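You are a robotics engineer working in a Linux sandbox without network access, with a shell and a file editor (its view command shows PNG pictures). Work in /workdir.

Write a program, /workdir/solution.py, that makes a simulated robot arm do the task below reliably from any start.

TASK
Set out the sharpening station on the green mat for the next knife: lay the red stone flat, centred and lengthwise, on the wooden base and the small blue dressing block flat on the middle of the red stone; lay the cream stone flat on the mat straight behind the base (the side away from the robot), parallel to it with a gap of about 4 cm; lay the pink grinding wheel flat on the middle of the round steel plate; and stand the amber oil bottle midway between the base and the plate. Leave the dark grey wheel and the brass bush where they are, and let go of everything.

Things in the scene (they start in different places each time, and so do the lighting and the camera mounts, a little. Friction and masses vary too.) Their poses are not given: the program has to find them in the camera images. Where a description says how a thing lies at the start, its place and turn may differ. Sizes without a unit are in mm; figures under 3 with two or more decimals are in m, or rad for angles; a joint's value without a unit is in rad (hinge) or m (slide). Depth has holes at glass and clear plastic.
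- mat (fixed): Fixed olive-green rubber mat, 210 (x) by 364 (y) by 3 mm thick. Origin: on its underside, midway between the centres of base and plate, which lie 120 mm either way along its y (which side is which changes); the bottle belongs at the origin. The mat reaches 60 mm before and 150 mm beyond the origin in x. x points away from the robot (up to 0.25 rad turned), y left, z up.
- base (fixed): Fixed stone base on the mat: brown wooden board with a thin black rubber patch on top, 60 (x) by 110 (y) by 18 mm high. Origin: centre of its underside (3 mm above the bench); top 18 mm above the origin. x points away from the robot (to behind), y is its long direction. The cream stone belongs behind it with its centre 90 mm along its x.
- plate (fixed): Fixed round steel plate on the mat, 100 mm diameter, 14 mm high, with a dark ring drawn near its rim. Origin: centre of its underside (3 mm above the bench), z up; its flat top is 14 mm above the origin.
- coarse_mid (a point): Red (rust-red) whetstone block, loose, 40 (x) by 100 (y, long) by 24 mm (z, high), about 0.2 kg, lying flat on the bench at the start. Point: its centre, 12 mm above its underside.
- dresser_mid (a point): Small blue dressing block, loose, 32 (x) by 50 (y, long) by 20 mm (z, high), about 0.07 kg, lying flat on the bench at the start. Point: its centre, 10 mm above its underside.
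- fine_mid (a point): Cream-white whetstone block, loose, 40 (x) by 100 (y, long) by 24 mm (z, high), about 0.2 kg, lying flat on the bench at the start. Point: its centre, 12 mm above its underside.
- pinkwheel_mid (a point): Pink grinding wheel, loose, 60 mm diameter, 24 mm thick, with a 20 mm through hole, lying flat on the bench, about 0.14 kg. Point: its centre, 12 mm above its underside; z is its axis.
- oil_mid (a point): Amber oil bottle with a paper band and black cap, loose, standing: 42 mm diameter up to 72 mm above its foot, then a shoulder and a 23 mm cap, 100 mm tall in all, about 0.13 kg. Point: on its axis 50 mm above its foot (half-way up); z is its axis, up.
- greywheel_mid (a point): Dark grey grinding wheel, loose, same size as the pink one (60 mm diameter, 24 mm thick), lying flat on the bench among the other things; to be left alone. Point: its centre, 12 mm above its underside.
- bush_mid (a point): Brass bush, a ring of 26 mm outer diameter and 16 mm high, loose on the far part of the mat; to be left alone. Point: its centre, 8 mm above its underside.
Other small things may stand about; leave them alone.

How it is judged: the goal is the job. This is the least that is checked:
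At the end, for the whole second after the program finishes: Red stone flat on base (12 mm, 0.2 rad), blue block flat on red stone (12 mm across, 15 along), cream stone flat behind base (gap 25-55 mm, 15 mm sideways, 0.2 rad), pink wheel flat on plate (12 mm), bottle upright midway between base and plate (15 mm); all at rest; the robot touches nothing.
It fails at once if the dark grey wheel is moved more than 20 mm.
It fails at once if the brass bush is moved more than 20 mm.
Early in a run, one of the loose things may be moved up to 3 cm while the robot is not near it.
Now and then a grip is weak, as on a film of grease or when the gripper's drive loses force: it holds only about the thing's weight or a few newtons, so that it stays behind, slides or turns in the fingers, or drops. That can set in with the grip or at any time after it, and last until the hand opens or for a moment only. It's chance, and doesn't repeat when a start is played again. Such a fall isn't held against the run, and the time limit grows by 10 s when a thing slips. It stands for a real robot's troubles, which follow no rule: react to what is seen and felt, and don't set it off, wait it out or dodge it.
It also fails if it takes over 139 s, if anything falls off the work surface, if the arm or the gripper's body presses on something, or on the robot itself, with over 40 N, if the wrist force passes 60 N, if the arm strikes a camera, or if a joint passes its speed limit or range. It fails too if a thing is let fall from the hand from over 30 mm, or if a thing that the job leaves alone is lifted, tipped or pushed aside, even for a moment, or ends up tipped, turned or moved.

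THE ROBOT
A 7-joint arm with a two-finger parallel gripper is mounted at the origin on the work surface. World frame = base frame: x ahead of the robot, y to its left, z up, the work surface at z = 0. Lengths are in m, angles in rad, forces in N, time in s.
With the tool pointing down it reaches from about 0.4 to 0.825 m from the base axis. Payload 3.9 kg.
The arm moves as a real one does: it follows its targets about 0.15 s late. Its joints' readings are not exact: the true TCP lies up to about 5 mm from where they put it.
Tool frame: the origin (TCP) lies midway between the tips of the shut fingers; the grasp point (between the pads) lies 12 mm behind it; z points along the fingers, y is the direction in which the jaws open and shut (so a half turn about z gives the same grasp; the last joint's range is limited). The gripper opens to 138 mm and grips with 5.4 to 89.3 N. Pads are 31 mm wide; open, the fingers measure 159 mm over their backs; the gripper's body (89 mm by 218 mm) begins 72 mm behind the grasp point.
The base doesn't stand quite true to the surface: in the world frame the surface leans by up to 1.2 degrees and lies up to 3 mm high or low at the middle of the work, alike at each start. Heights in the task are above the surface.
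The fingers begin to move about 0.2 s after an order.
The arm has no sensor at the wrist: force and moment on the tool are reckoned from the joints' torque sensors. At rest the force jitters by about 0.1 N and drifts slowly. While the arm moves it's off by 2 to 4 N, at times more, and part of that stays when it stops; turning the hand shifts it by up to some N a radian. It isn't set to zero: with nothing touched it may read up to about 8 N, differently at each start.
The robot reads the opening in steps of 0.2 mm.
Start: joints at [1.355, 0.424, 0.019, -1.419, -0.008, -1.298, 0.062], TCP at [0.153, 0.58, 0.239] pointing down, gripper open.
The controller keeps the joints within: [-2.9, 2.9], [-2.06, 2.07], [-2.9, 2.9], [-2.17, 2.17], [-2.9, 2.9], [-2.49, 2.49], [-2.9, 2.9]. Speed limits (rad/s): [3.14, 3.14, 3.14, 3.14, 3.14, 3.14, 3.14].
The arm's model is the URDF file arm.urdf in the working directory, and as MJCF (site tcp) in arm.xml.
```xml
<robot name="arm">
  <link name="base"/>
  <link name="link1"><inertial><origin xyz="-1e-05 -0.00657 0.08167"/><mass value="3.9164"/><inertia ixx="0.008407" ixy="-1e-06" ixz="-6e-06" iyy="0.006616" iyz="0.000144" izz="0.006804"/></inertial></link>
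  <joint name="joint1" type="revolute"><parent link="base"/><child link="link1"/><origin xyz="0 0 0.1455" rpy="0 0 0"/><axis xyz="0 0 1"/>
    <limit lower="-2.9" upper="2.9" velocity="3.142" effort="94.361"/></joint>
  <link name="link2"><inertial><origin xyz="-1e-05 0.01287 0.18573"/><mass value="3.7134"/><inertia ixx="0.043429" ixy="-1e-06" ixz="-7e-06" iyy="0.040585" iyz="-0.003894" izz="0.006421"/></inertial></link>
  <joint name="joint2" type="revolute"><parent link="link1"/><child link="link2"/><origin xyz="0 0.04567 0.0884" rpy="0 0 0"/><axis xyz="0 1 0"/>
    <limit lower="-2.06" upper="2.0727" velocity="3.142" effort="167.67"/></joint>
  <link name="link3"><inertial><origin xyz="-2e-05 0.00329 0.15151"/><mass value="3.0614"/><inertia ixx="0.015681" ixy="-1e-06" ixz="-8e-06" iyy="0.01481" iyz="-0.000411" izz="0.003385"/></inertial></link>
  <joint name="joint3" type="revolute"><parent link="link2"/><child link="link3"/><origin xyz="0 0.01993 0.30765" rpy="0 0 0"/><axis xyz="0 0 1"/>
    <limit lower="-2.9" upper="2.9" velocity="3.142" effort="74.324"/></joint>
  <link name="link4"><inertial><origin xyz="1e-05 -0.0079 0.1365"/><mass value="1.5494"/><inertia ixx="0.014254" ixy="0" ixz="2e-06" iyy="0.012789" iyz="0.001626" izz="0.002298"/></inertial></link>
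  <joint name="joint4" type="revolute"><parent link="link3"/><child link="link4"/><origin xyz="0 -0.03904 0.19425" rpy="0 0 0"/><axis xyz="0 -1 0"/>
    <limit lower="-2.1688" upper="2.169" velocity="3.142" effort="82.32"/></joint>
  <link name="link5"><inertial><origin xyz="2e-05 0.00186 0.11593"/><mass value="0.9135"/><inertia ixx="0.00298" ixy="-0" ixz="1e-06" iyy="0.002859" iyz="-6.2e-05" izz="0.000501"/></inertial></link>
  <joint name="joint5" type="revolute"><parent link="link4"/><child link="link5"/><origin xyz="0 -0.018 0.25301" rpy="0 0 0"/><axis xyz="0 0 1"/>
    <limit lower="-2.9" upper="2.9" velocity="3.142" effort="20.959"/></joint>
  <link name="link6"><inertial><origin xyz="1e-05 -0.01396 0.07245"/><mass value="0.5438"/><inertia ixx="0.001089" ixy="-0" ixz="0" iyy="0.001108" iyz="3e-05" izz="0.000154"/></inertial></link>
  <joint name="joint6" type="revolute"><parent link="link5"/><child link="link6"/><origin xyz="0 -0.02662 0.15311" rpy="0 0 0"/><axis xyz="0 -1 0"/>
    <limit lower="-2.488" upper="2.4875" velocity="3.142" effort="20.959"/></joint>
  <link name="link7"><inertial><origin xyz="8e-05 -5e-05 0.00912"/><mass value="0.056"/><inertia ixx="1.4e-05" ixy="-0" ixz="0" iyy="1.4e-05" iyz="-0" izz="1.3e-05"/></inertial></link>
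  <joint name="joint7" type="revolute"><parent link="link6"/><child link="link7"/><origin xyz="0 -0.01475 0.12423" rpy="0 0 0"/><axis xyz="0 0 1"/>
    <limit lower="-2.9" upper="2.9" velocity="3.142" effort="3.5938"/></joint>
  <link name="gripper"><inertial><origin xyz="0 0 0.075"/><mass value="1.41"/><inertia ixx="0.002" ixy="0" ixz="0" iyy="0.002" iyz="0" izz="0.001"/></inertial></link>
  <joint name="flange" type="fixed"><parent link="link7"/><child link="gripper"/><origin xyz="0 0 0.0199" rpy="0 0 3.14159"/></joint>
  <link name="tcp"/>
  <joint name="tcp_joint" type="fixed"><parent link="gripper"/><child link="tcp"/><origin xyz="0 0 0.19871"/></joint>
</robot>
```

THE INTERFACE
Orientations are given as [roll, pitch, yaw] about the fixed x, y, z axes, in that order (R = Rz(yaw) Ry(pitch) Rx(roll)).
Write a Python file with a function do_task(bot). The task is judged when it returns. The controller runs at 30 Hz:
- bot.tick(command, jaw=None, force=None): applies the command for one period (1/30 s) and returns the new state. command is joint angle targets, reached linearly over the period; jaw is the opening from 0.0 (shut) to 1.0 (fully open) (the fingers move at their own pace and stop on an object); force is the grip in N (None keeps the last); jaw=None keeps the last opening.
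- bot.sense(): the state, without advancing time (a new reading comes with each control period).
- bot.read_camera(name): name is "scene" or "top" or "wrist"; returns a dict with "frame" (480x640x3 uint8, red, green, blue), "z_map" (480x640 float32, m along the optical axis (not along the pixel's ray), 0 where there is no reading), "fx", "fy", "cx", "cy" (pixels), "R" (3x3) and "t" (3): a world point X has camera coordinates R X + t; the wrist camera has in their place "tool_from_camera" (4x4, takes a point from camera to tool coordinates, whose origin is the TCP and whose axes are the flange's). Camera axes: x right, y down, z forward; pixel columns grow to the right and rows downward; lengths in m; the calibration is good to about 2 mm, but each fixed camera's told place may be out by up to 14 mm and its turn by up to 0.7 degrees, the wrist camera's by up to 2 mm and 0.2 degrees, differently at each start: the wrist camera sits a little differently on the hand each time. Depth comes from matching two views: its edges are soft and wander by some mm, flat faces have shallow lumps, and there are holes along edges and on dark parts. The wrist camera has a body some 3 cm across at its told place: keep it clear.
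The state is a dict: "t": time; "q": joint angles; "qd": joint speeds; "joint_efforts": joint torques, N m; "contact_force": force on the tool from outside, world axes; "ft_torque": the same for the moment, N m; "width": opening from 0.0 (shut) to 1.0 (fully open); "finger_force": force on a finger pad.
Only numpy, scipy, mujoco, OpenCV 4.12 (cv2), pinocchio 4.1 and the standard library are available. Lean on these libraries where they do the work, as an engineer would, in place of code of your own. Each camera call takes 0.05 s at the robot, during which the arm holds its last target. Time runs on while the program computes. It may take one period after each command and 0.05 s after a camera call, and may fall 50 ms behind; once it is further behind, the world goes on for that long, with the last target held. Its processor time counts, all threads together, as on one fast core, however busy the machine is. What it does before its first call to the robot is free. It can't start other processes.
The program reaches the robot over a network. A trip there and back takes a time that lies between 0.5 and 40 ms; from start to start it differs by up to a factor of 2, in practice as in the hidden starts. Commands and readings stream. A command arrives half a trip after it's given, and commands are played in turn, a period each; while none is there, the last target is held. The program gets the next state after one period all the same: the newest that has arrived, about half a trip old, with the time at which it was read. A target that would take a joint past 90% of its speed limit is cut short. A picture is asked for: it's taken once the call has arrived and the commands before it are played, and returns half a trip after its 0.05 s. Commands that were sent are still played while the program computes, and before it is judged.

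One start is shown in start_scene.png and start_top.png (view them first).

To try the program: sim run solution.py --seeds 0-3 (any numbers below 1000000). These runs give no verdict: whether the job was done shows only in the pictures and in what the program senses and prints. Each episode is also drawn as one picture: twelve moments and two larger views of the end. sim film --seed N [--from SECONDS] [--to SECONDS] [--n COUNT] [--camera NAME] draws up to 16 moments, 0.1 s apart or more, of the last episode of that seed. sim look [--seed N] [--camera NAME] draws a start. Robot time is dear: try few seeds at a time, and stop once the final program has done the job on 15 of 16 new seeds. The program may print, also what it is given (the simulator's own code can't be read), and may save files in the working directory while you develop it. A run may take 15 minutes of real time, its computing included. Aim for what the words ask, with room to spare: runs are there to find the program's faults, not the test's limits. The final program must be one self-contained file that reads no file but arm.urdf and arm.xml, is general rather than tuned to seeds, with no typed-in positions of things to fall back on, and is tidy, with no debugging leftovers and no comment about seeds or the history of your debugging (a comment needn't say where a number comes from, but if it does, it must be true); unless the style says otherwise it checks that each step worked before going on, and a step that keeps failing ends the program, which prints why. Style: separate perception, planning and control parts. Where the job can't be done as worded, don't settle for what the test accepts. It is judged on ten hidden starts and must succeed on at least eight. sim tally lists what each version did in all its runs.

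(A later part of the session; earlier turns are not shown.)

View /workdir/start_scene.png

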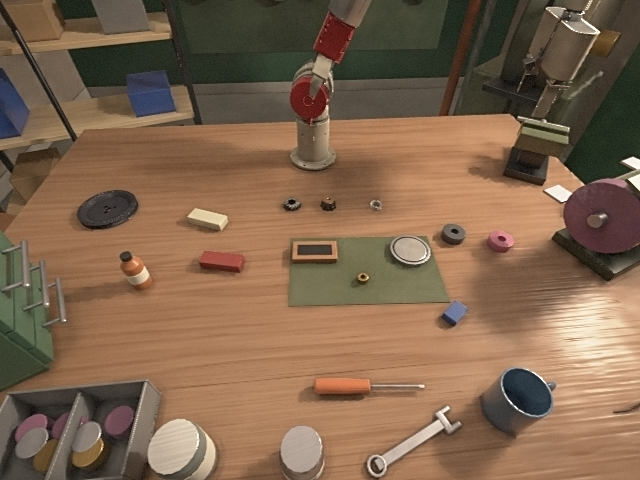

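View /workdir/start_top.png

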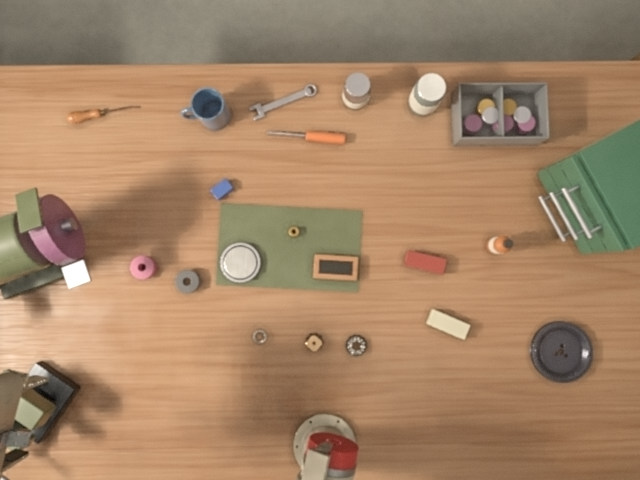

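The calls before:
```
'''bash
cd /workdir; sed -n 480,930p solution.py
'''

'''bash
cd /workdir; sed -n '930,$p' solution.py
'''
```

```text
        bearing = np.arctan2(pose[1, 3], pose[0, 3])
        return self.inverse(pose, np.array([bearing, 0.5, 0, -1.5, 0, -1.15, twist(pose)]))

    def trace(self, poses, seeds):
        """Joint angles through a row of nearby poses, or None if one is out of reach."""
        path = []
        for pose, seed, previous in zip(poses, seeds, [seeds[0], *seeds]):
            q = self.inverse(pose, path[-1] + seed - previous if path else seed)
            if q is None or (path and np.abs(q - path[-1]).max() > 0.5):
                return None
            path.append(q)
        return np.array(path)

    def line(self, q, end):
        """Joint angles along a straight line from `q` to the nearby pose `end`, or None."""
        start = self.forward(q)
        move = end[:3, 3] - start[:3, 3]
        spin = pin.log3(end[:3, :3] @ start[:3, :3].T)
        steps = np.linspace(0, 1, 2 + int(np.linalg.norm(move) / 0.02))
        poses = [pose_of(pin.exp3(s * spin) @ start[:3, :3], start[:3, 3] + s * move) for s in steps]
        return self.trace(poses, [q] * len(steps))


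def twist(pose):
    """About the angle of the last joint: zero when the camera is on the far side of the hand."""
    bearing = np.arctan2(pose[..., 1, 3], pose[..., 0, 3])
    return wrap(bearing - np.arctan2(pose[..., 0, 1], -pose[..., 1, 1]))


def pointing_down(position, angle):
    """The tool pose at `position` that points down with the given twist."""
    yaw = np.arctan2(position[1], position[0]) - angle
    return frame(-Z, np.array([np.sin(yaw), -np.cos(yaw), 0]), position)


def backed_off(pose, distance):
    return shifted(pose, -distance * pose[:3, 2])


def finger_points(opening):
    faces = opening / 2 + np.array([0, FINGER_THICKNESS])
    return lattice(np.linspace(-PAD_HALF_WIDTH, PAD_HALF_WIDTH, 3), np.r_[faces, -faces], [0, -0.03, -0.06])


# Points on the gripper's body, the wrist camera and the wrist, a little oversize.
BODY_POINTS = np.vstack([
    lattice(np.linspace(-0.05, 0.05, 6), np.linspace(-0.112, 0.112, 12), [-0.076]),
    lattice([-0.05, 0.05], np.linspace(-0.112, 0.112, 9), np.linspace(-0.09, -0.195, 8)),
    lattice([0.05, 0.075, 0.1], [-0.035, -0.01, 0.015], [-0.155, -0.18, -0.205]),
    lattice([-0.06, 0, 0.06], [-0.06, -0.02, 0.02, 0.06], np.linspace(-0.22, -0.4, 5))])


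def thing_points(thing):
    """Points on a thing's top and bottom, in its own frame."""
    a, b, c = thing.half
    if thing.round:
        ring = [(a * np.cos(t), a * np.sin(t)) for t in np.arange(12) * np.pi / 6] + [(0, 0)]
        return np.array([(x, y, z) for x, y in ring for z in (-c, c)])
    return lattice(np.linspace(-a, a, 3), np.linspace(-b, b, 6), [-c, c])


class HeightMap:
    """The tops of obstacles on a grid, in layers that are grown sideways by one cell each."""

    CELL, CORNER, SHAPE, LAYERS = 0.0025, np.array([-0.15, -0.9]), (480, 720), 8

    def __init__(self, points, bench):
        self.bench = bench
        tops = np.full(self.SHAPE, -1, np.float32)
        points = points[np.argsort(points[:, 2])]
        tops[self.cells(points)] = points[:, 2]
        self.layers = [tops]
        for i in range(self.LAYERS):
            kernel = cv2.getStructuringElement((cv2.MORPH_RECT, cv2.MORPH_CROSS)[i % 2], (3, 3))
            self.layers.append(cv2.dilate(self.layers[-1], kernel))

    def cells(self, points):
        index = ((points[..., :2] - self.CORNER) / self.CELL).astype(int)
        return np.clip(index[..., 0], 0, self.SHAPE[0] - 1), np.clip(index[..., 1], 0, self.SHAPE[1] - 1)

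    def floor(self, points):
        return points[..., :2] @ self.bench[:2] + self.bench[2]

    def clearance(self, points):
        """For each set of points (..., n, 3), its sideways distance from obstacles, up to 15 mm."""
        cells, z = self.cells(points), points[..., 2]
        free = sum(np.all(layer[cells] < z, axis=-1) for layer in self.layers[1:7])
        return self.CELL * free

    def level(self, points, layer=2):
        """The height of whatever is under each point."""
        return np.maximum(self.layers[layer][self.cells(points)], self.floor(points) + MAT_THICKNESS)

    def rise(self, points):
        """How far each set of points (..., n, 3) must rise to be over all that is within 2 cm."""
        return np.max(self.level(points, self.LAYERS) - points[..., 2], axis=-1)

    @cached_property
    def room(self):
        """Each cell's distance from the nearest obstacle."""
        return self.CELL * cv2.distanceTransform((self.layers[1] < -0.5).astype(np.uint8), cv2.DIST_L2, 3)


@dataclass
class Transfer:
    """How to move a thing from one pose to another."""
    thing: Thing
    pick: np.ndarray        # tool pose
    gripped: np.ndarray     # the thing's pose in the tool frame as the jaws shut
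    goal: np.ndarray        # the thing's pose at the end
    width: float            # of the thing between the pads
    opening: float          # of the jaws on the way in
    clearance: float

    def __post_init__(self):
        self.held = self.gripped    # the same, as last seen
        self.seen = False           # whether the last look at the hand made the thing out

    @property
    def squarely_held(self):
        """Whether the thing shows the wrist camera a flat top, by which to judge the hold."""
        end_on = self.thing.round and abs(self.gripped[1, 2]) > 0.9
        return np.abs(self.gripped[2, :3]).max() > 0.95 and not end_on

    @property
    def place(self):
        return self.goal @ np.linalg.inv(self.held)


class Planner:
    TIP_HEIGHT = 0.005      # of the fingertips over what the thing rests on
    RELEASE_GAP = 0.012     # on either side of the thing
    APPROACH = 0.04         # straight run along the fingers, in and out
    HEADROOM = 0.025        # over obstacles on the way

    def __init__(self, kinematics):
        self.kinematics = kinematics

    def tip_depth(self, half, lean):
        """Where the TCP goes, from a thing's centre upward, with the hand leaning by `lean`."""
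        lowest = -half + self.TIP_HEIGHT + PAD_HALF_WIDTH * abs(np.sin(lean))
        return max(-GRASP_POINT * np.cos(lean), lowest)

    def top_grasps(self, thing, pose):
        """Grasps from above, as (cost, tool pose in the thing's frame, width)."""
        axis, up = upward_axis(pose)
        if thing.round and axis == 2:
            jaws = [(0, turn(angle * Z)[:3, 0], 0, thing.size[0]) for angle in np.arange(24) * np.pi / 12]
        elif axis == 2:
            slides = (0, -0.012, 0.012) if thing.size[1] > 0.08 else (0,)
            jaws = [(60 * abs(slide), s * X, slide, thing.size[0]) for s in (1, -1) for slide in slides]
            jaws += [(2, s * Y, 0, thing.size[1]) for s in (1, -1)]
        else:
            jaws = [(0, s * np.cross(up, Z), 0, thing.size[1 - axis]) for s in (1, -1)]
            jaws += [(1, s * Z, 0, thing.size[2]) for s in (1, -1)]
        # Leaning the hand extends its reach; a shallower hold keeps the low finger
        # off the bench when the thing is propped up on something.
        at_edge = not NEAR_REACH + 0.02 < np.linalg.norm(pose[:2, 3]) < FAR_REACH - 0.03
        leans = (0, -0.1, 0.1, -0.25, 0.25) if at_edge else (0,)
        raises = (0, 0.005, 0.009) if pose[2, :3] @ up < 0.998 else (0,)
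        for (cost, jaw, slide, width), lean, raised in product(jaws, leans, raises):
            position = slide * Y + (self.tip_depth(thing.half[axis], lean) + raised) * up
            yield cost + 8 * abs(lean) + 300 * raised, frame(-up, jaw, position) @ turn(lean * Y), width

    def righting_grasps(self, thing, pose):
        """Slanted grasps of a tipped thing, in which the hand clears the bench once it is flat too."""
        axis, up = upward_axis(pose)
        for lean, s in product(np.radians([45, 33, 57] + [22] * (thing is BOTTLE)), (1, -1)):
            position = (up * self.tip_depth(thing.half[axis], lean)
                        + Z * self.tip_depth(thing.half[2], np.pi / 2 - lean))
            grasp = frame(-np.cos(lean) * up - np.sin(lean) * Z, s * np.cross(up, Z), position)
            yield 2 * abs(lean - np.pi / 4), grasp, thing.size[1 - axis]

    def transfer(self, thing, pose, goals, ground, twist_now, jaws_at_goal):
        """The best Transfer of a thing to one of the poses `goals`, or None."""
        def clearance(tools, opening):
            hand = np.vstack([finger_points(opening), BODY_POINTS])
            sweep = np.vstack([hand, hand - self.APPROACH * Z])
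            return ground.clearance(transform(tools, sweep))

        def risk(distance):
            return 0.03 / np.maximum(distance, 1e-6) - 2

        goals = np.array(goals)
        goals = goals[ground.clearance(transform(goals, thing_points(thing)) + 0.005 * Z) > 0]
        if len(goals) == 0:
            return None
        righting = lies_flat(goals[0]) and not lies_flat(pose)
        grasps = self.righting_grasps if righting else self.top_grasps
        options = []
        for start in [pose, pose @ turn(np.pi * Y)] if righting and thing is not BOTTLE else [pose]:
            for cost, grasp, width in grasps(thing, start):
                pick, places = start @ grasp, goals @ grasp
                gaps = [(clearance(pick, width + 2 * gap), gap) for gap in (0.014, 0.009, 0.005)]
                room_in, gap = min(gaps, key=lambda option: risk(option[0]) + risk(option[1]))
                tips = transform(pick, finger_points(width + 2 * gap))
                scrapes = abs(pick[2, 1]) > 0.05 and np.any(tips[:, 2] < ground.floor(tips) + 0.003)
                if room_in == 0 or scrapes or not self.reachable(pick):
                    continue
                room_out = clearance(places, width + 2 * self.RELEASE_GAP)
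                costs = cost + risk(room_in) + risk(gap) + risk(room_out)
                costs += 0.3 * (abs(twist(pick) - twist_now) + np.abs(twist(places) - twist(pick)))
                costs += 0.8 * (1 - places[:, :3, 1] @ jaws_at_goal)
                for goal, total, room in zip(goals, costs, room_out):
                    if room > 0:
                        options.append((total, pick, grasp, goal, width, gap, min(room, room_in, gap)))
        options.sort(key=lambda option: option[0])
        for _, pick, grasp, goal, width, gap, room in options[:150]:
            if self.reachable(goal @ grasp):
                return Transfer(thing, pick, np.linalg.inv(grasp), goal, width, width + 2 * gap, room)
        return None

    def resting_place(self, plan, tool, ground):
        """The nearest pose in which a held thing can be set down, which may be its goal."""
        pose = tool @ plan.held
        hand = np.vstack([finger_points(plan.width + 2 * self.RELEASE_GAP), BODY_POINTS])
        spots = free_spots(plan.thing, pose, ground) if lies_flat(pose) and plan.squarely_held else []
        for spot in sorted([plan.goal, *spots], key=lambda spot: np.linalg.norm((spot - pose)[:2, 3])):
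            place = spot @ np.linalg.inv(plan.held)
            if ground.clearance(transform(shifted(place, 0.004 * Z), hand)) > 0.007 and self.reachable(place):
                return spot
        return plan.goal

    def reachable(self, tool):
        """Whether the tool can be brought to a pose from above, with the wrist well bent throughout."""
        ready = backed_off(tool, self.APPROACH)
        q = self.kinematics.solve(tool)
        for pose in (ready, shifted(ready, 0.1 * Z)):
            if q is None or q[5] > -0.4 or abs(q[6]) > 2.75:
                return False
            q = self.kinematics.inverse(pose, q)
        return q is not None and q[5] < -0.3

    def route(self, q, end, points, ground, avoid=None):
        """Joint paths that take the tool up, across and to a pose over `end`, as low as is safe.

        `points` outline the hand and its load in the tool frame. With `avoid`, a HeightMap,
        the route bends so as not to carry the load over the things on it.
        """
        kinematics = self.kinematics
        q_end = kinematics.solve(end)
        if q_end is None:
            raise Failure(f"{np.round(end[:3, 3], 3)} is out of reach")
        start = kinematics.forward(q)
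        a, b = start[:2, 3], end[:2, 3]
        count = 3 + int(max(np.linalg.norm(b - a) / 0.02, np.abs(q_end - q).max() / 0.12))
        s = np.linspace(0, 1, count)[:, None]
        seeds = q + s * (q_end - q)
        poses = np.array([kinematics.forward(seed) for seed in seeds])
        poses[:, 2, 3] = 0

        def bent(sideways, onward):
            knee = a + onward * (b - a) + sideways * np.array([a[1] - b[1], b[0] - a[0]])
            bent_poses = poses.copy()
            bent_poses[:, :2, 3] = xy = (1 - s) ** 2 * a + 2 * s * (1 - s) * knee + s ** 2 * b
            level = ground.rise(transform(bent_poses, points)).max() + self.HEADROOM
            steps = np.linalg.norm(np.diff(xy, axis=0), axis=1)
            cost = steps.sum() + 5 * max(level, min(start[2, 3], end[2, 3]))
            if avoid is not None:
                cost += 8 * steps @ np.clip(1 - avoid.room[avoid.cells(xy[1:])] / 0.07, 0, 1)
            return cost, level, bent_poses

        bends = [(0, 0.5), *product((-0.8, -0.5, -0.3, -0.15, 0.15, 0.3, 0.5, 0.8), (0.25, 0.75))]
        for _, level, path in sorted((bent(*bend) for bend in bends), key=lambda option: option[0]):
            path[:, 2, 3] = np.linspace(max(level, start[2, 3]), max(level, end[2, 3]), count)
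            across = kinematics.trace(path, seeds)
            up = kinematics.line(q, path[0])
            if across is not None and up is not None:
                return up, across
        raise Failure(f"there is no clear route to {np.round(end[:3, 3], 3)}")


def goal_poses(thing, goal, any_turn=False):
    """The poses that count as `goal`, given the thing's symmetry."""
    count = 24 if thing.round or any_turn else 2
    return [goal @ turn(2 * np.pi * i / count * Z) for i in range(count)]


def free_spots(thing, pose, ground):
    """Flat poses for a thing with room around them, the nearest to `pose` first."""
    steps = np.arange(-15, 16) * 0.015
    offsets = lattice(steps, steps, [0])
    spots = pose[:3, 3] + offsets[np.argsort(np.linalg.norm(offsets, axis=1))]
    distance = np.linalg.norm(spots[:, :2], axis=1)
    good = (distance > NEAR_REACH) & (distance < FAR_REACH - 0.06)
    spots = spots[good & (ground.room[ground.cells(spots)] > thing.half.max() + 0.012)]
    spots[:, 2] = ground.floor(spots) + MAT_THICKNESS / 2 + thing.half[2]
    heading = pose[:3, 1] if abs(pose[2, 1]) < 0.9 else Y
    return [frame(np.r_[-ground.bench[:2], 1], heading, spot) for spot in spots]


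def laid_crosswise(thing, pose, spot):
    """Poses on `spot` for a tipped thing as it lies, turned so that the hand can right it sideways."""
    axis, up = upward_axis(pose)
    own = np.column_stack([np.cross(Z, up), Z, up])
    centre = spot[:3, 3] + (thing.half[axis] - thing.half[2]) * Z
    return [frame(spot[:3, 2], s * np.cross(Z, centre), centre) @ pose_of(own.T, 0) for s in (1, -1)]


# ------------------------------------------------------------------- control

class Arm:
    """Plays joint paths smoothly and works the gripper."""

    JOINT_SPEED = np.array([0.9, 0.9, 0.9, 1.2, 1.5, 1.5, 2.0])
    GRIP_FORCE = 18.0

    def __init__(self, bot, kinematics):
        self.bot, self.kinematics = bot, kinematics
        self.state = bot.sense()
        self.target = self.q
        self.jaw = 1.0

    @property
    def q(self):
        return np.array(self.state["q"], float)

    @property
    def tool(self):
        return self.kinematics.forward(self.q)

    @property
    def opening(self):
        return self.state["width"] * MAX_OPENING

    @property
    def force(self):
        return np.array(self.state["contact_force"], float)

    def tick(self, target=None):
        if target is not None:
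            self.target = target
        self.state = self.bot.tick(self.target, jaw=self.jaw, force=self.GRIP_FORCE)

    def wait(self, seconds, until=lambda: False):
        """Holds still for a time, or until a condition is met; says whether it was."""
        for _ in range(round(seconds / PERIOD)):
            self.tick()
            if until():
                return True
        return False

    def settle(self, within=0.004):
        wanted = self.kinematics.forward(self.target)[:3, 3]
        self.wait(1.2, lambda: np.abs(self.state["qd"]).max() < 0.02
                  and np.linalg.norm(self.tool[:3, 3] - wanted) < within)

    def schedule(self, legs, smoothing=0.7, pause=True):
        """Joint targets, one a period, along legs of (joint path, tool speed).

        Starts, stops and corners are smoothed over `smoothing` seconds. A `pause` after each leg
        keeps the corners tight.
        """
        knots, times = [self.target], [0.0]
        for path, speed in legs:
            for q in path:
                distance = np.linalg.norm(self.kinematics.forward(q)[:3, 3]
                                          - self.kinematics.forward(knots[-1])[:3, 3])
                times.append(times[-1] + max(distance / speed, 1e-6,
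                                             np.max(np.abs(q - knots[-1]) / self.JOINT_SPEED)))
                knots.append(q)
            if pause and np.abs(path[-1] - path[0]).max() > 0.003:
                times.append(times[-1] + 0.4 * smoothing)
                knots.append(knots[-1])
        window = np.hanning(round(smoothing / PERIOD) + 2)[1:-1]
        clock = np.arange(-len(window), times[-1] / PERIOD + len(window)) * PERIOD
        targets = np.column_stack([np.convolve(np.interp(clock, times, joint), window / window.sum(), "valid")
                                   for joint in np.transpose(knots)])
        moving = np.flatnonzero(np.abs(targets - targets[-1]).max(axis=1) > 1e-7)
        return targets[1:moving[-1] + 2] if len(moving) else targets[-1:]

    def move(self, legs, push_limit=20.0, watch=lambda: False, **timing):
        """Plays legs of (joint path, tool speed). Returns "done", "touched" or "stopped".

        The arm gives way at once if the wrist force changes by more than `push_limit`,
        and brakes along the path if `watch` comes true.
        """
        targets = self.schedule(legs, **timing)
        tail = np.repeat(targets[-1:], 5, axis=0)   # the arm is this far behind its targets
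        targets = np.vstack([targets, tail])
        resting = self.force
        for i, target in enumerate(targets):
            self.tick(target)
            if np.linalg.norm(self.force - resting) > push_limit:
                for q in np.linspace(self.target, self.q, 3)[1:]:
                    self.tick(q)
                return "touched"
            if watch():
                for index in i + np.cumsum(np.linspace(1, 0, 10)[1:-1]):
                    self.tick(np.array([np.interp(index, range(len(targets)), j) for j in targets.T]))
                return "stopped"
        return "done"

    def line(self, end, speed, **options):
        path = self.kinematics.line(self.target, end)
        if path is None:
            raise Failure(f"{np.round(end[:3, 3], 3)} is out of reach")
        return self.move([(path, speed)], **options)

    def set_opening(self, opening):
        self.jaw = min(1.0, opening / MAX_OPENING)

    def open_to(self, opening):
        self.set_opening(opening)
        if not self.wait(1.5, lambda: self.opening > min(opening, MAX_OPENING) - 0.003):
            raise Failure("the gripper does not open")

    def grip(self, width):
        """Shuts the jaws; says whether they hold something of the expected width."""
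        self.jaw = 0.0
        openings = []

        def at_rest():
            openings.append(self.opening)
            return len(openings) > 10 and np.ptp(openings[-4:]) < 0.0003
        self.wait(1.5, at_rest)
        return abs(self.opening - width) < 0.005

    @property
    def grip_is_firm(self):
        return self.state["finger_force"] > 0.9 * self.GRIP_FORCE

    def grip_watch(self):
        """A test of whether the jaws have moved or lost force since now."""
        opening, force = self.opening, min(self.state["finger_force"], self.GRIP_FORCE)
        return lambda: abs(self.opening - opening) > 0.003 or self.state["finger_force"] < 0.9 * force

    def look(self, camera="wrist"):
        if camera != "wrist":
            return View(self.bot.read_camera(camera))
        self.settle()
        shot = self.bot.read_camera(camera)
        self.state = self.bot.sense()
        return View(shot, self.tool)


# ----------------------------------------------------------------------- job

class Job:
    LOOK_HEIGHT = 0.15
    TOLERANCE = (0.005, 0.06)   # distance and angle from the goal that count as in place
    ROUGH_MARGIN = 0.015        # how far out a pose from a fixed camera may be
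    TRIES = 6
    TRAVEL_SPEED, CARRY_SPEED, VERTICAL_SPEED = 0.4, 0.22, 0.18
    APPROACH_SPEED, TOUCH_SPEED = 0.06, 0.012

    def __init__(self, bot):
        kinematics = Kinematics()
        self.planner = Planner(kinematics)
        self.arm = Arm(bot, kinematics)
        self.poses = {}                 # where each thing was last seen or left
```

```text
        self.poses = {}                 # where each thing was last seen or left
        self.bench = np.zeros(3)        # the bench's plane in the last wrist view
        self.fixed_camera_error = {}
        self.obstacles = None
        self.jaws_at_goal = None

    def say(self, message):
        print(f"{self.arm.state['t']:6.1f} s  {message}")

    def run(self):
        self.survey()
        pending = list(LOOSE)
        for _ in range(3):
            self.work_through(pending)
            pending = self.inspect()
            if not pending:
                self.say("the station is set out")
                return
        raise Failure("things keep getting out of place: " + ", ".join(thing.name for thing in pending))

    def work_through(self, pending):
        """Sets out the pending things. One that is hemmed in waits until the others are done."""
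        waiting = set()
        while pending:
            ready = [thing for thing in pending if not (thing is BLUE and RED in pending)]
            thing = self.choose([thing for thing in ready if thing not in waiting] or ready)
            if not self.set_out(thing, may_wait=thing not in waiting and len(ready) > 1):
                waiting.add(thing)
                continue
            pending.remove(thing)
            if thing is RED and BLUE not in pending and not self.in_place(BLUE):
                pending.append(BLUE)

    # Finding things

    def survey(self):
        """Finds everything roughly with the fixed cameras, then the base and plate exactly."""
        views = {name: self.arm.look(name) for name in ("top", "scene")}
        self.obstacles = Obstacles(views["top"], self.planner.kinematics.skeleton(self.arm.q))
        rough = {name: {thing: self.spot(view, thing, flat=True) for thing in (BASE, PLATE, *LOOSE)}
                 for name, view in views.items()}
        source = {}
        for thing in (BASE, PLATE, *LOOSE):
            source[thing] = next((name for name in views if rough[name][thing] is not None), None)
            if source[thing] is None:
                raise Failure(f"the {thing.name} is nowhere to be seen")
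            self.poses[thing] = rough[source[thing]][thing]

        # All looking and placing on the mat is done with the hand turned the same
        # way, so that errors in the wrist camera's mounting cancel.
        across = np.cross(self.poses[BASE][:3, 1], Z)
        tools = [frame(-Z, s * across, self.poses[BASE][:3, 3]) for s in (1, -1)]
        self.jaws_at_goal = min(tools, key=lambda tool: abs(twist(tool)))[:3, 1]
        for thing in sorted((BASE, PLATE), key=lambda t: -self.poses[t][1, 3] * self.arm.tool[1, 3]):
            tool = frame(-Z, self.jaws_at_goal, self.poses[thing][:3, 3])
            self.poses[thing] = detect(self.look_from(tool), thing, tool[:3, 3], flat=True)
            if self.poses[thing] is None:
                raise Failure(f"the wrist camera can't make out the {thing.name}")
        spacing = np.linalg.norm(self.poses[BASE][:3, 3] - self.poses[PLATE][:3, 3])
        if abs(spacing - BASE_TO_PLATE) > 0.012:
            raise Failure(f"base and plate seem to be {spacing:.3f} m apart")

        for name in views:
            errors = [(rough[name][t] - self.poses[t])[:3, 3] * (1, 1, 0)
                      for t in (BASE, PLATE) if rough[name][t] is not None]
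            self.fixed_camera_error[name] = np.mean(errors, axis=0) if errors else np.zeros(3)
        for thing in LOOSE:
            self.poses[thing] = shifted(self.poses[thing], -self.fixed_camera_error[source[thing]])
        self.obstacles.correct(-self.fixed_camera_error["top"])

    @staticmethod
    def spot(view, thing, **hints):
        """A thing's rough pose from a fixed camera, with heights reckoned from the bench."""
        pose = detect(view, thing, **hints)
        return None if pose is None else shifted(pose, -(view.bench @ [*pose[:2, 3], 1]) * Z)

    def look_from(self, tool, height=LOOK_HEIGHT):
        """Takes a wrist view from above the tool pose `tool` and updates the map with it."""
        self.travel(pose_of(tool[:3, :3], [*tool[:2, 3], height]))
        view = self.arm.look()
        self.obstacles.update(view)
        self.bench = view.bench
        return view

    def over(self, position, angle=None):
        """A tool pose that points down at `position`, or as near to it as the arm can look."""
        distance = np.linalg.norm(position[:2])
        position = position * np.clip(distance, NEAR_REACH - 0.04, FAR_REACH - 0.03) / distance
        angle = twist(self.arm.tool) if angle is None else angle
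        return pointing_down(position, np.clip(angle, -2.7, 2.7))

    def find(self, thing, angle=None, may_move=False):
        """Measures a thing from above. One that may be moving has to be seen twice in one place."""
        last_known = self.poses[thing][:3, 3]
        for attempt in range(7):
            believed = self.poses[thing][:3, 3]
            view = self.look_from(self.over(believed, angle), self.LOOK_HEIGHT + 0.03 * (attempt % 3))
            pose = detect(view, thing, believed)
            if pose is None:
                self.say(f"the {thing.name} is not where expected")
                self.search(thing, last_known, step_aside=attempt in (1, 4))
                angle, may_move = wrap(twist(view.tool) + attempt), True
                continue
            self.poses[thing] = pose
            if np.linalg.norm((pose[:3, 3] - believed)[:2]) < (0.006 if may_move else 0.05):
                return
        raise Failure(f"can't get a steady view of the {thing.name}")

    def search(self, thing, near, step_aside):
        """Looks for a lost thing with the fixed cameras, if asked with the arm out of their way."""
        if step_aside:
            self.travel(pointing_down(np.array([0.3, -np.copysign(0.3, near[1]), 0.3]), twist(self.arm.tool) / 2))
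        pose = self.sight(thing, near=near)
        if pose is not None:
            self.poses[thing] = pose

    def sight(self, thing, **hints):
        """A thing's rough pose from the first fixed camera that sees it now, or None."""
        for name, error in self.fixed_camera_error.items():
            pose = self.spot(self.arm.look(name), thing, **hints)
            if pose is not None:
                return shifted(pose, -error)
        return None

    def track_bottle(self):
        """Notes whether the bottle has been moved: it is the one loose thing tall enough to run into."""
        if self.in_place(BOTTLE):
            return
        pose = self.sight(BOTTLE, near=self.poses[BOTTLE][:3, 3], flat=True)
        if pose is not None and np.linalg.norm((pose - self.poses[BOTTLE])[:2, 3]) > 0.015:
            self.poses[BOTTLE] = pose
            self.obstacles.add(transform(pose, thing_points(BOTTLE)))

    def inspect(self):
        """Looks over the whole mat and returns the things that seem out of place."""
        tool = frame(-Z, self.jaws_at_goal, self.goal(BOTTLE)[:3, 3])
        view = self.look_from(shifted(tool, -0.03 * tool[:3, 0]), self.LOOK_HEIGHT + 0.06)
        doubtful = []
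        for thing in LOOSE:
            pose = detect(view, thing, self.poses[thing][:3, 3])
            if pose is None or np.any(np.greater(pose_error(thing, pose, self.poses[thing]), (0.006, 0.08))):
                doubtful.append(thing)
        for thing in doubtful:
            self.find(thing)
        return [thing for thing in LOOSE if not self.in_place(thing)]

    # Deciding what goes where

    def goal(self, thing):
        base, plate = self.poses[BASE], self.poses[PLATE]
        if thing in (RED, BLUE, PINK):
            support = {RED: BASE, BLUE: RED, PINK: PLATE}[thing]
            pose = self.poses[support]
            return shifted(pose, (support.half[2] + thing.half[2]) * pose[:3, 2])
        under_base = base[:3, 3] - BASE.half[2] * base[:3, 2]
        if thing is CREAM:
            foot = under_base + CREAM_BEHIND_BASE * base[:3, 0] * np.sign(base[0, 0])
            return pose_of(base[:3, :3], foot + thing.half[2] * base[:3, 2])
        foot = (under_base + plate[:3, 3] - PLATE.half[2] * plate[:3, 2]) / 2
        up = unit(base[:3, 2] + plate[:3, 2])
        return frame(up, base[:3, 1], foot + thing.half[2] * up)

    def ground(self):
        return HeightMap(self.obstacles.points, self.bench)

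    def in_place(self, thing):
        return np.all(np.less(pose_error(thing, self.poses[thing], self.goal(thing)), self.TOLERANCE))

    def plan(self, thing, aside=False, margin=0.005):
        """A Transfer of a thing to its goal, or else to a free spot on the bench, or None."""
        pose = self.poses[thing]
        ground = HeightMap(self.obstacles.without(thing, pose, margin), self.bench)
        if aside:
            spots = free_spots(thing, pose, ground)[::60]
            choices = [goal_poses(thing, spot, any_turn=True) for spot in spots[:3]]
            if not lies_flat(pose):
                roomy = [spot for spot in spots if ground.room[ground.cells(spot[:3, 3])] > 0.11]
                choices += [laid_crosswise(thing, pose, spot) for spot in roomy
                            if 0.53 < np.linalg.norm(spot[:2, 3]) < 0.7]
        else:
            choices = [goal_poses(thing, self.goal(thing))]
        plans = (self.planner.transfer(thing, pose, goals, ground, twist(self.arm.tool), self.jaws_at_goal)
                 for goals in choices)
        return next((plan for plan in plans if plan is not None), None)

    def choose(self, ready):
        """The first thing in the preferred order with room to grasp it, or else the one with most."""
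        self.track_bottle()
        room = {}
        for thing in sorted(ready, key=LOOSE.index):
            plan = self.plan(thing, margin=self.ROUGH_MARGIN)
            room[thing] = 0 if plan is None else plan.clearance
            if room[thing] >= 0.009:
                break
        return max(room, key=room.get)

    # Moving things

    def set_out(self, thing, may_wait=False):
        """Puts a thing in its place, going over it again until it is seen to be there.

        Returns False if it is hemmed in and `may_wait`.
        """
        plan = self.plan(thing, margin=self.ROUGH_MARGIN)
        self.find(thing, None if plan is None else twist(plan.pick))
        for _ in range(self.TRIES):
            if self.in_place(thing):
                break
            if thing is RED and covers(RED, self.poses[RED], self.poses[BLUE][None, :3, 3] - 0.02 * Z, 0.01).all():
                self.clear_away(BLUE)
                self.find(RED)
            plan = self.plan(thing)
            if plan is not None and lies_flat(self.poses[thing]) and abs(plan.pick[:3, 1] @ self.arm.tool[:3, 1]) < 0.7:
                self.find(thing, twist(plan.pick))     # the last view didn't cover all the hand will
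                plan = self.plan(thing)
            if plan is None and not (may_wait and lies_flat(self.poses[thing])):
                plan = self.plan(thing, aside=True)
            if plan is None and may_wait:
                self.say(f"the {thing.name} is hemmed in and has to wait")
                return False
            if plan is None:
                raise Failure(f"there is no room to grasp the {thing.name}")
            self.find(thing, may_move=not self.carry_out(plan))
        distance, angle = pose_error(thing, self.poses[thing], self.goal(thing))
        if not self.in_place(thing):
            raise Failure(f"the {thing.name} is still {distance:.3f} m and {angle:.2f} rad out")
        self.say(f"the {thing.name} is in place, within {1000 * distance:.1f} mm and {angle:.3f} rad")
        return True

    def clear_away(self, thing):
        self.find(thing)
        for _ in range(self.TRIES):
            plan = self.plan(thing, aside=True)
            if plan is None:
                break
            done = self.carry_out(plan)
            self.find(thing, may_move=not done)
            if done:
                return
        raise Failure(f"can't get the {thing.name} out of the way")

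    def travel(self, end):
        """Moves the empty hand to `end`, or to as low over it as is safe, opening it on the way."""
        arm = self.arm
        if np.abs(end - arm.tool)[:3, 3].max() < 0.012 and np.abs(end - arm.tool).max() < 0.1:
            arm.open_to(max(arm.opening, 0.055))    # shut fingers would hide what is under them
            return
        hand = np.vstack([finger_points(MAX_OPENING), finger_points(arm.opening), BODY_POINTS])
        up, across = self.planner.route(arm.target, end, hand, self.ground())
        if np.abs(up[-1] - up[0]).max() > 0.003:
            arm.move([(up, self.VERTICAL_SPEED)], push_limit=np.inf)
        arm.set_opening(MAX_OPENING)
        if arm.move([(across, self.TRAVEL_SPEED)], push_limit=25) != "done":
            raise Failure("the hand ran into something")

    def carry_out(self, plan):
        """Picks, carries and places a thing; says whether it was set down under control."""
        done = self.pick(plan) and self.deliver(plan)
        self.withdraw()
        return done

    def pick(self, plan):
        arm, thing, kinematics = self.arm, plan.thing, self.planner.kinematics
        hand = np.vstack([finger_points(plan.opening), BODY_POINTS])
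        ready = backed_off(plan.pick, Planner.APPROACH)
        arm.set_opening(plan.opening)
        up, across = self.planner.route(arm.target, shifted(ready, 0.03 * Z), hand, self.ground())
        down = kinematics.line(across[-1], ready)
        inward = None if down is None else kinematics.line(down[-1], plan.pick)
        if inward is None:
            raise Failure(f"the {thing.name} is out of reach")
        if np.abs(up[-1] - up[0]).max() > 0.003:
            arm.move([(up, self.VERTICAL_SPEED)])
        legs = [(across, self.VERTICAL_SPEED), (down, self.APPROACH_SPEED * 2), (inward, self.APPROACH_SPEED)]
        if arm.move(legs, push_limit=13, pause=False, smoothing=0.6) != "done":
            self.say(f"touched something on the way in to the {thing.name}")
            return False
        arm.settle(0.0015)
        if not arm.grip(plan.width):
            self.say(f"the jaws stopped at {1000 * arm.opening:.0f} mm on the {thing.name}")
            arm.open_to(plan.opening)
            return False
        self.obstacles.points = self.obstacles.without(thing, self.poses[thing])
        return True

    def deliver(self, plan):
        """Takes the held thing to its goal, checking the hold at each stop; False if it gets lost."""
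        arm = self.arm
        if plan.thing is not BOTTLE:
            self.track_bottle()
        up, _ = self.loaded_route(plan)
        arm.move([(up, 0.1)], watch=arm.grip_watch())
        for _ in range(8):
            if not self.check_hold(plan):
                return False
            away = plan.place - arm.tool
            if np.linalg.norm(away[:2, 3]) > 0.015 or np.abs(away[:3, :3]).max() > 0.3:
                up, across = self.loaded_route(plan)
                if arm.move([(up, 0.1), (across, self.CARRY_SPEED)], watch=arm.grip_watch()) == "touched":
                    self.say(f"touched something while carrying the {plan.thing.name}")
                    arm.line(shifted(arm.tool, 0.04 * Z), 0.1, push_limit=np.inf)
            elif self.lower(plan):
                arm.open_to(plan.width + 2 * Planner.RELEASE_GAP)
                self.poses[plan.thing] = plan.goal
                return True
        raise Failure(f"can't bring the {plan.thing.name} to where it can be set down")

    def loaded_route(self, plan):
        others = self.obstacles.points
        for support in (BASE, PLATE):
            others = others[~covers(support, self.poses[support], others, 0.008)]
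        load = transform(plan.held, thing_points(plan.thing))
        points = np.vstack([finger_points(plan.width), BODY_POINTS, load])
        return self.planner.route(self.arm.target, plan.place, points, self.ground(), HeightMap(others, self.bench))

    def check_hold(self, plan):
        """Says whether the thing is still in the hand, and notes how it sits there.

        If the hold is poor, the thing is sent to the nearest resting place to be gripped afresh.
        """
        arm, thing = self.arm, plan.thing
        arm.settle()
        if arm.state["finger_force"] < 0.05:    # the jaws may still be shutting
            arm.wait(0.6, lambda: arm.opening < 0.008)
        self.poses[thing] = arm.tool @ plan.held
        if arm.opening < 0.008:
            self.say(f"the {thing.name} slipped out of the hand")
            return False
        view, ground = arm.look(), self.ground()
        held = plan.gripped
        if plan.squarely_held:
            held = pose_in_hand(view, thing, plan.gripped, arm.opening, ground.level)
        plan.seen = plan.squarely_held and held is not None
        if held is not None:
            plan.held = held
        slide, angle = pose_error(thing, plan.held, plan.gripped)
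        if held is None or slide > 0.008 or angle > 0.15 or not arm.grip_is_firm:
            self.say(f"poor hold on the {thing.name}: slid {1000 * slide:.0f} mm, turned {angle:.2f} rad, "
                     f"{arm.state['finger_force']:.0f} N on the pads" + ", not in sight" * (held is None))
            plan.goal = self.planner.resting_place(plan, arm.tool, ground)
        return True

    def lower(self, plan):
        """Lowers the held thing until it touches down; False if the grip changes on the way."""
        arm = self.arm
        support = plan.goal[2, 3] - plan.thing.half[upward_axis(plan.goal)[0]]
        spare = transform(plan.place, finger_points(plan.width))[:, 2].min() - support - 0.001
        above = shifted(plan.place, (0.004 + max(0, -spare)) * Z)
        outcome = arm.line(above, self.APPROACH_SPEED if plan.seen else 0.03,
                           push_limit=9, watch=arm.grip_watch(), smoothing=0.5)
        if outcome == "stopped":
            return False
        if outcome == "touched":
            arm.line(shifted(arm.tool, 0.005 * Z), self.APPROACH_SPEED, push_limit=np.inf, smoothing=0.3)
        arm.settle(0.001)
        arm.line(shifted(plan.place, -min(0.004, spare) * Z), self.TOUCH_SPEED, push_limit=4.5, smoothing=0.15)
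        return True

    def withdraw(self):
        """Backs the hand out along its fingers and, if it points down, up to the height for looking."""
        arm = self.arm
        clear = backed_off(arm.kinematics.forward(arm.target), Planner.APPROACH)
        if clear[2, 2] > -0.998:
            arm.line(clear, 0.1, push_limit=np.inf, smoothing=0.4)
        else:
            raised = shifted(clear, max(0, self.LOOK_HEIGHT - clear[2, 3]) * Z)
            arm.line(raised, self.VERTICAL_SPEED, push_limit=np.inf)


def do_task(bot):
    job = Job(bot)
    try:
        job.run()
    except Failure as failure:
        job.say(f"giving up: {failure}")
```

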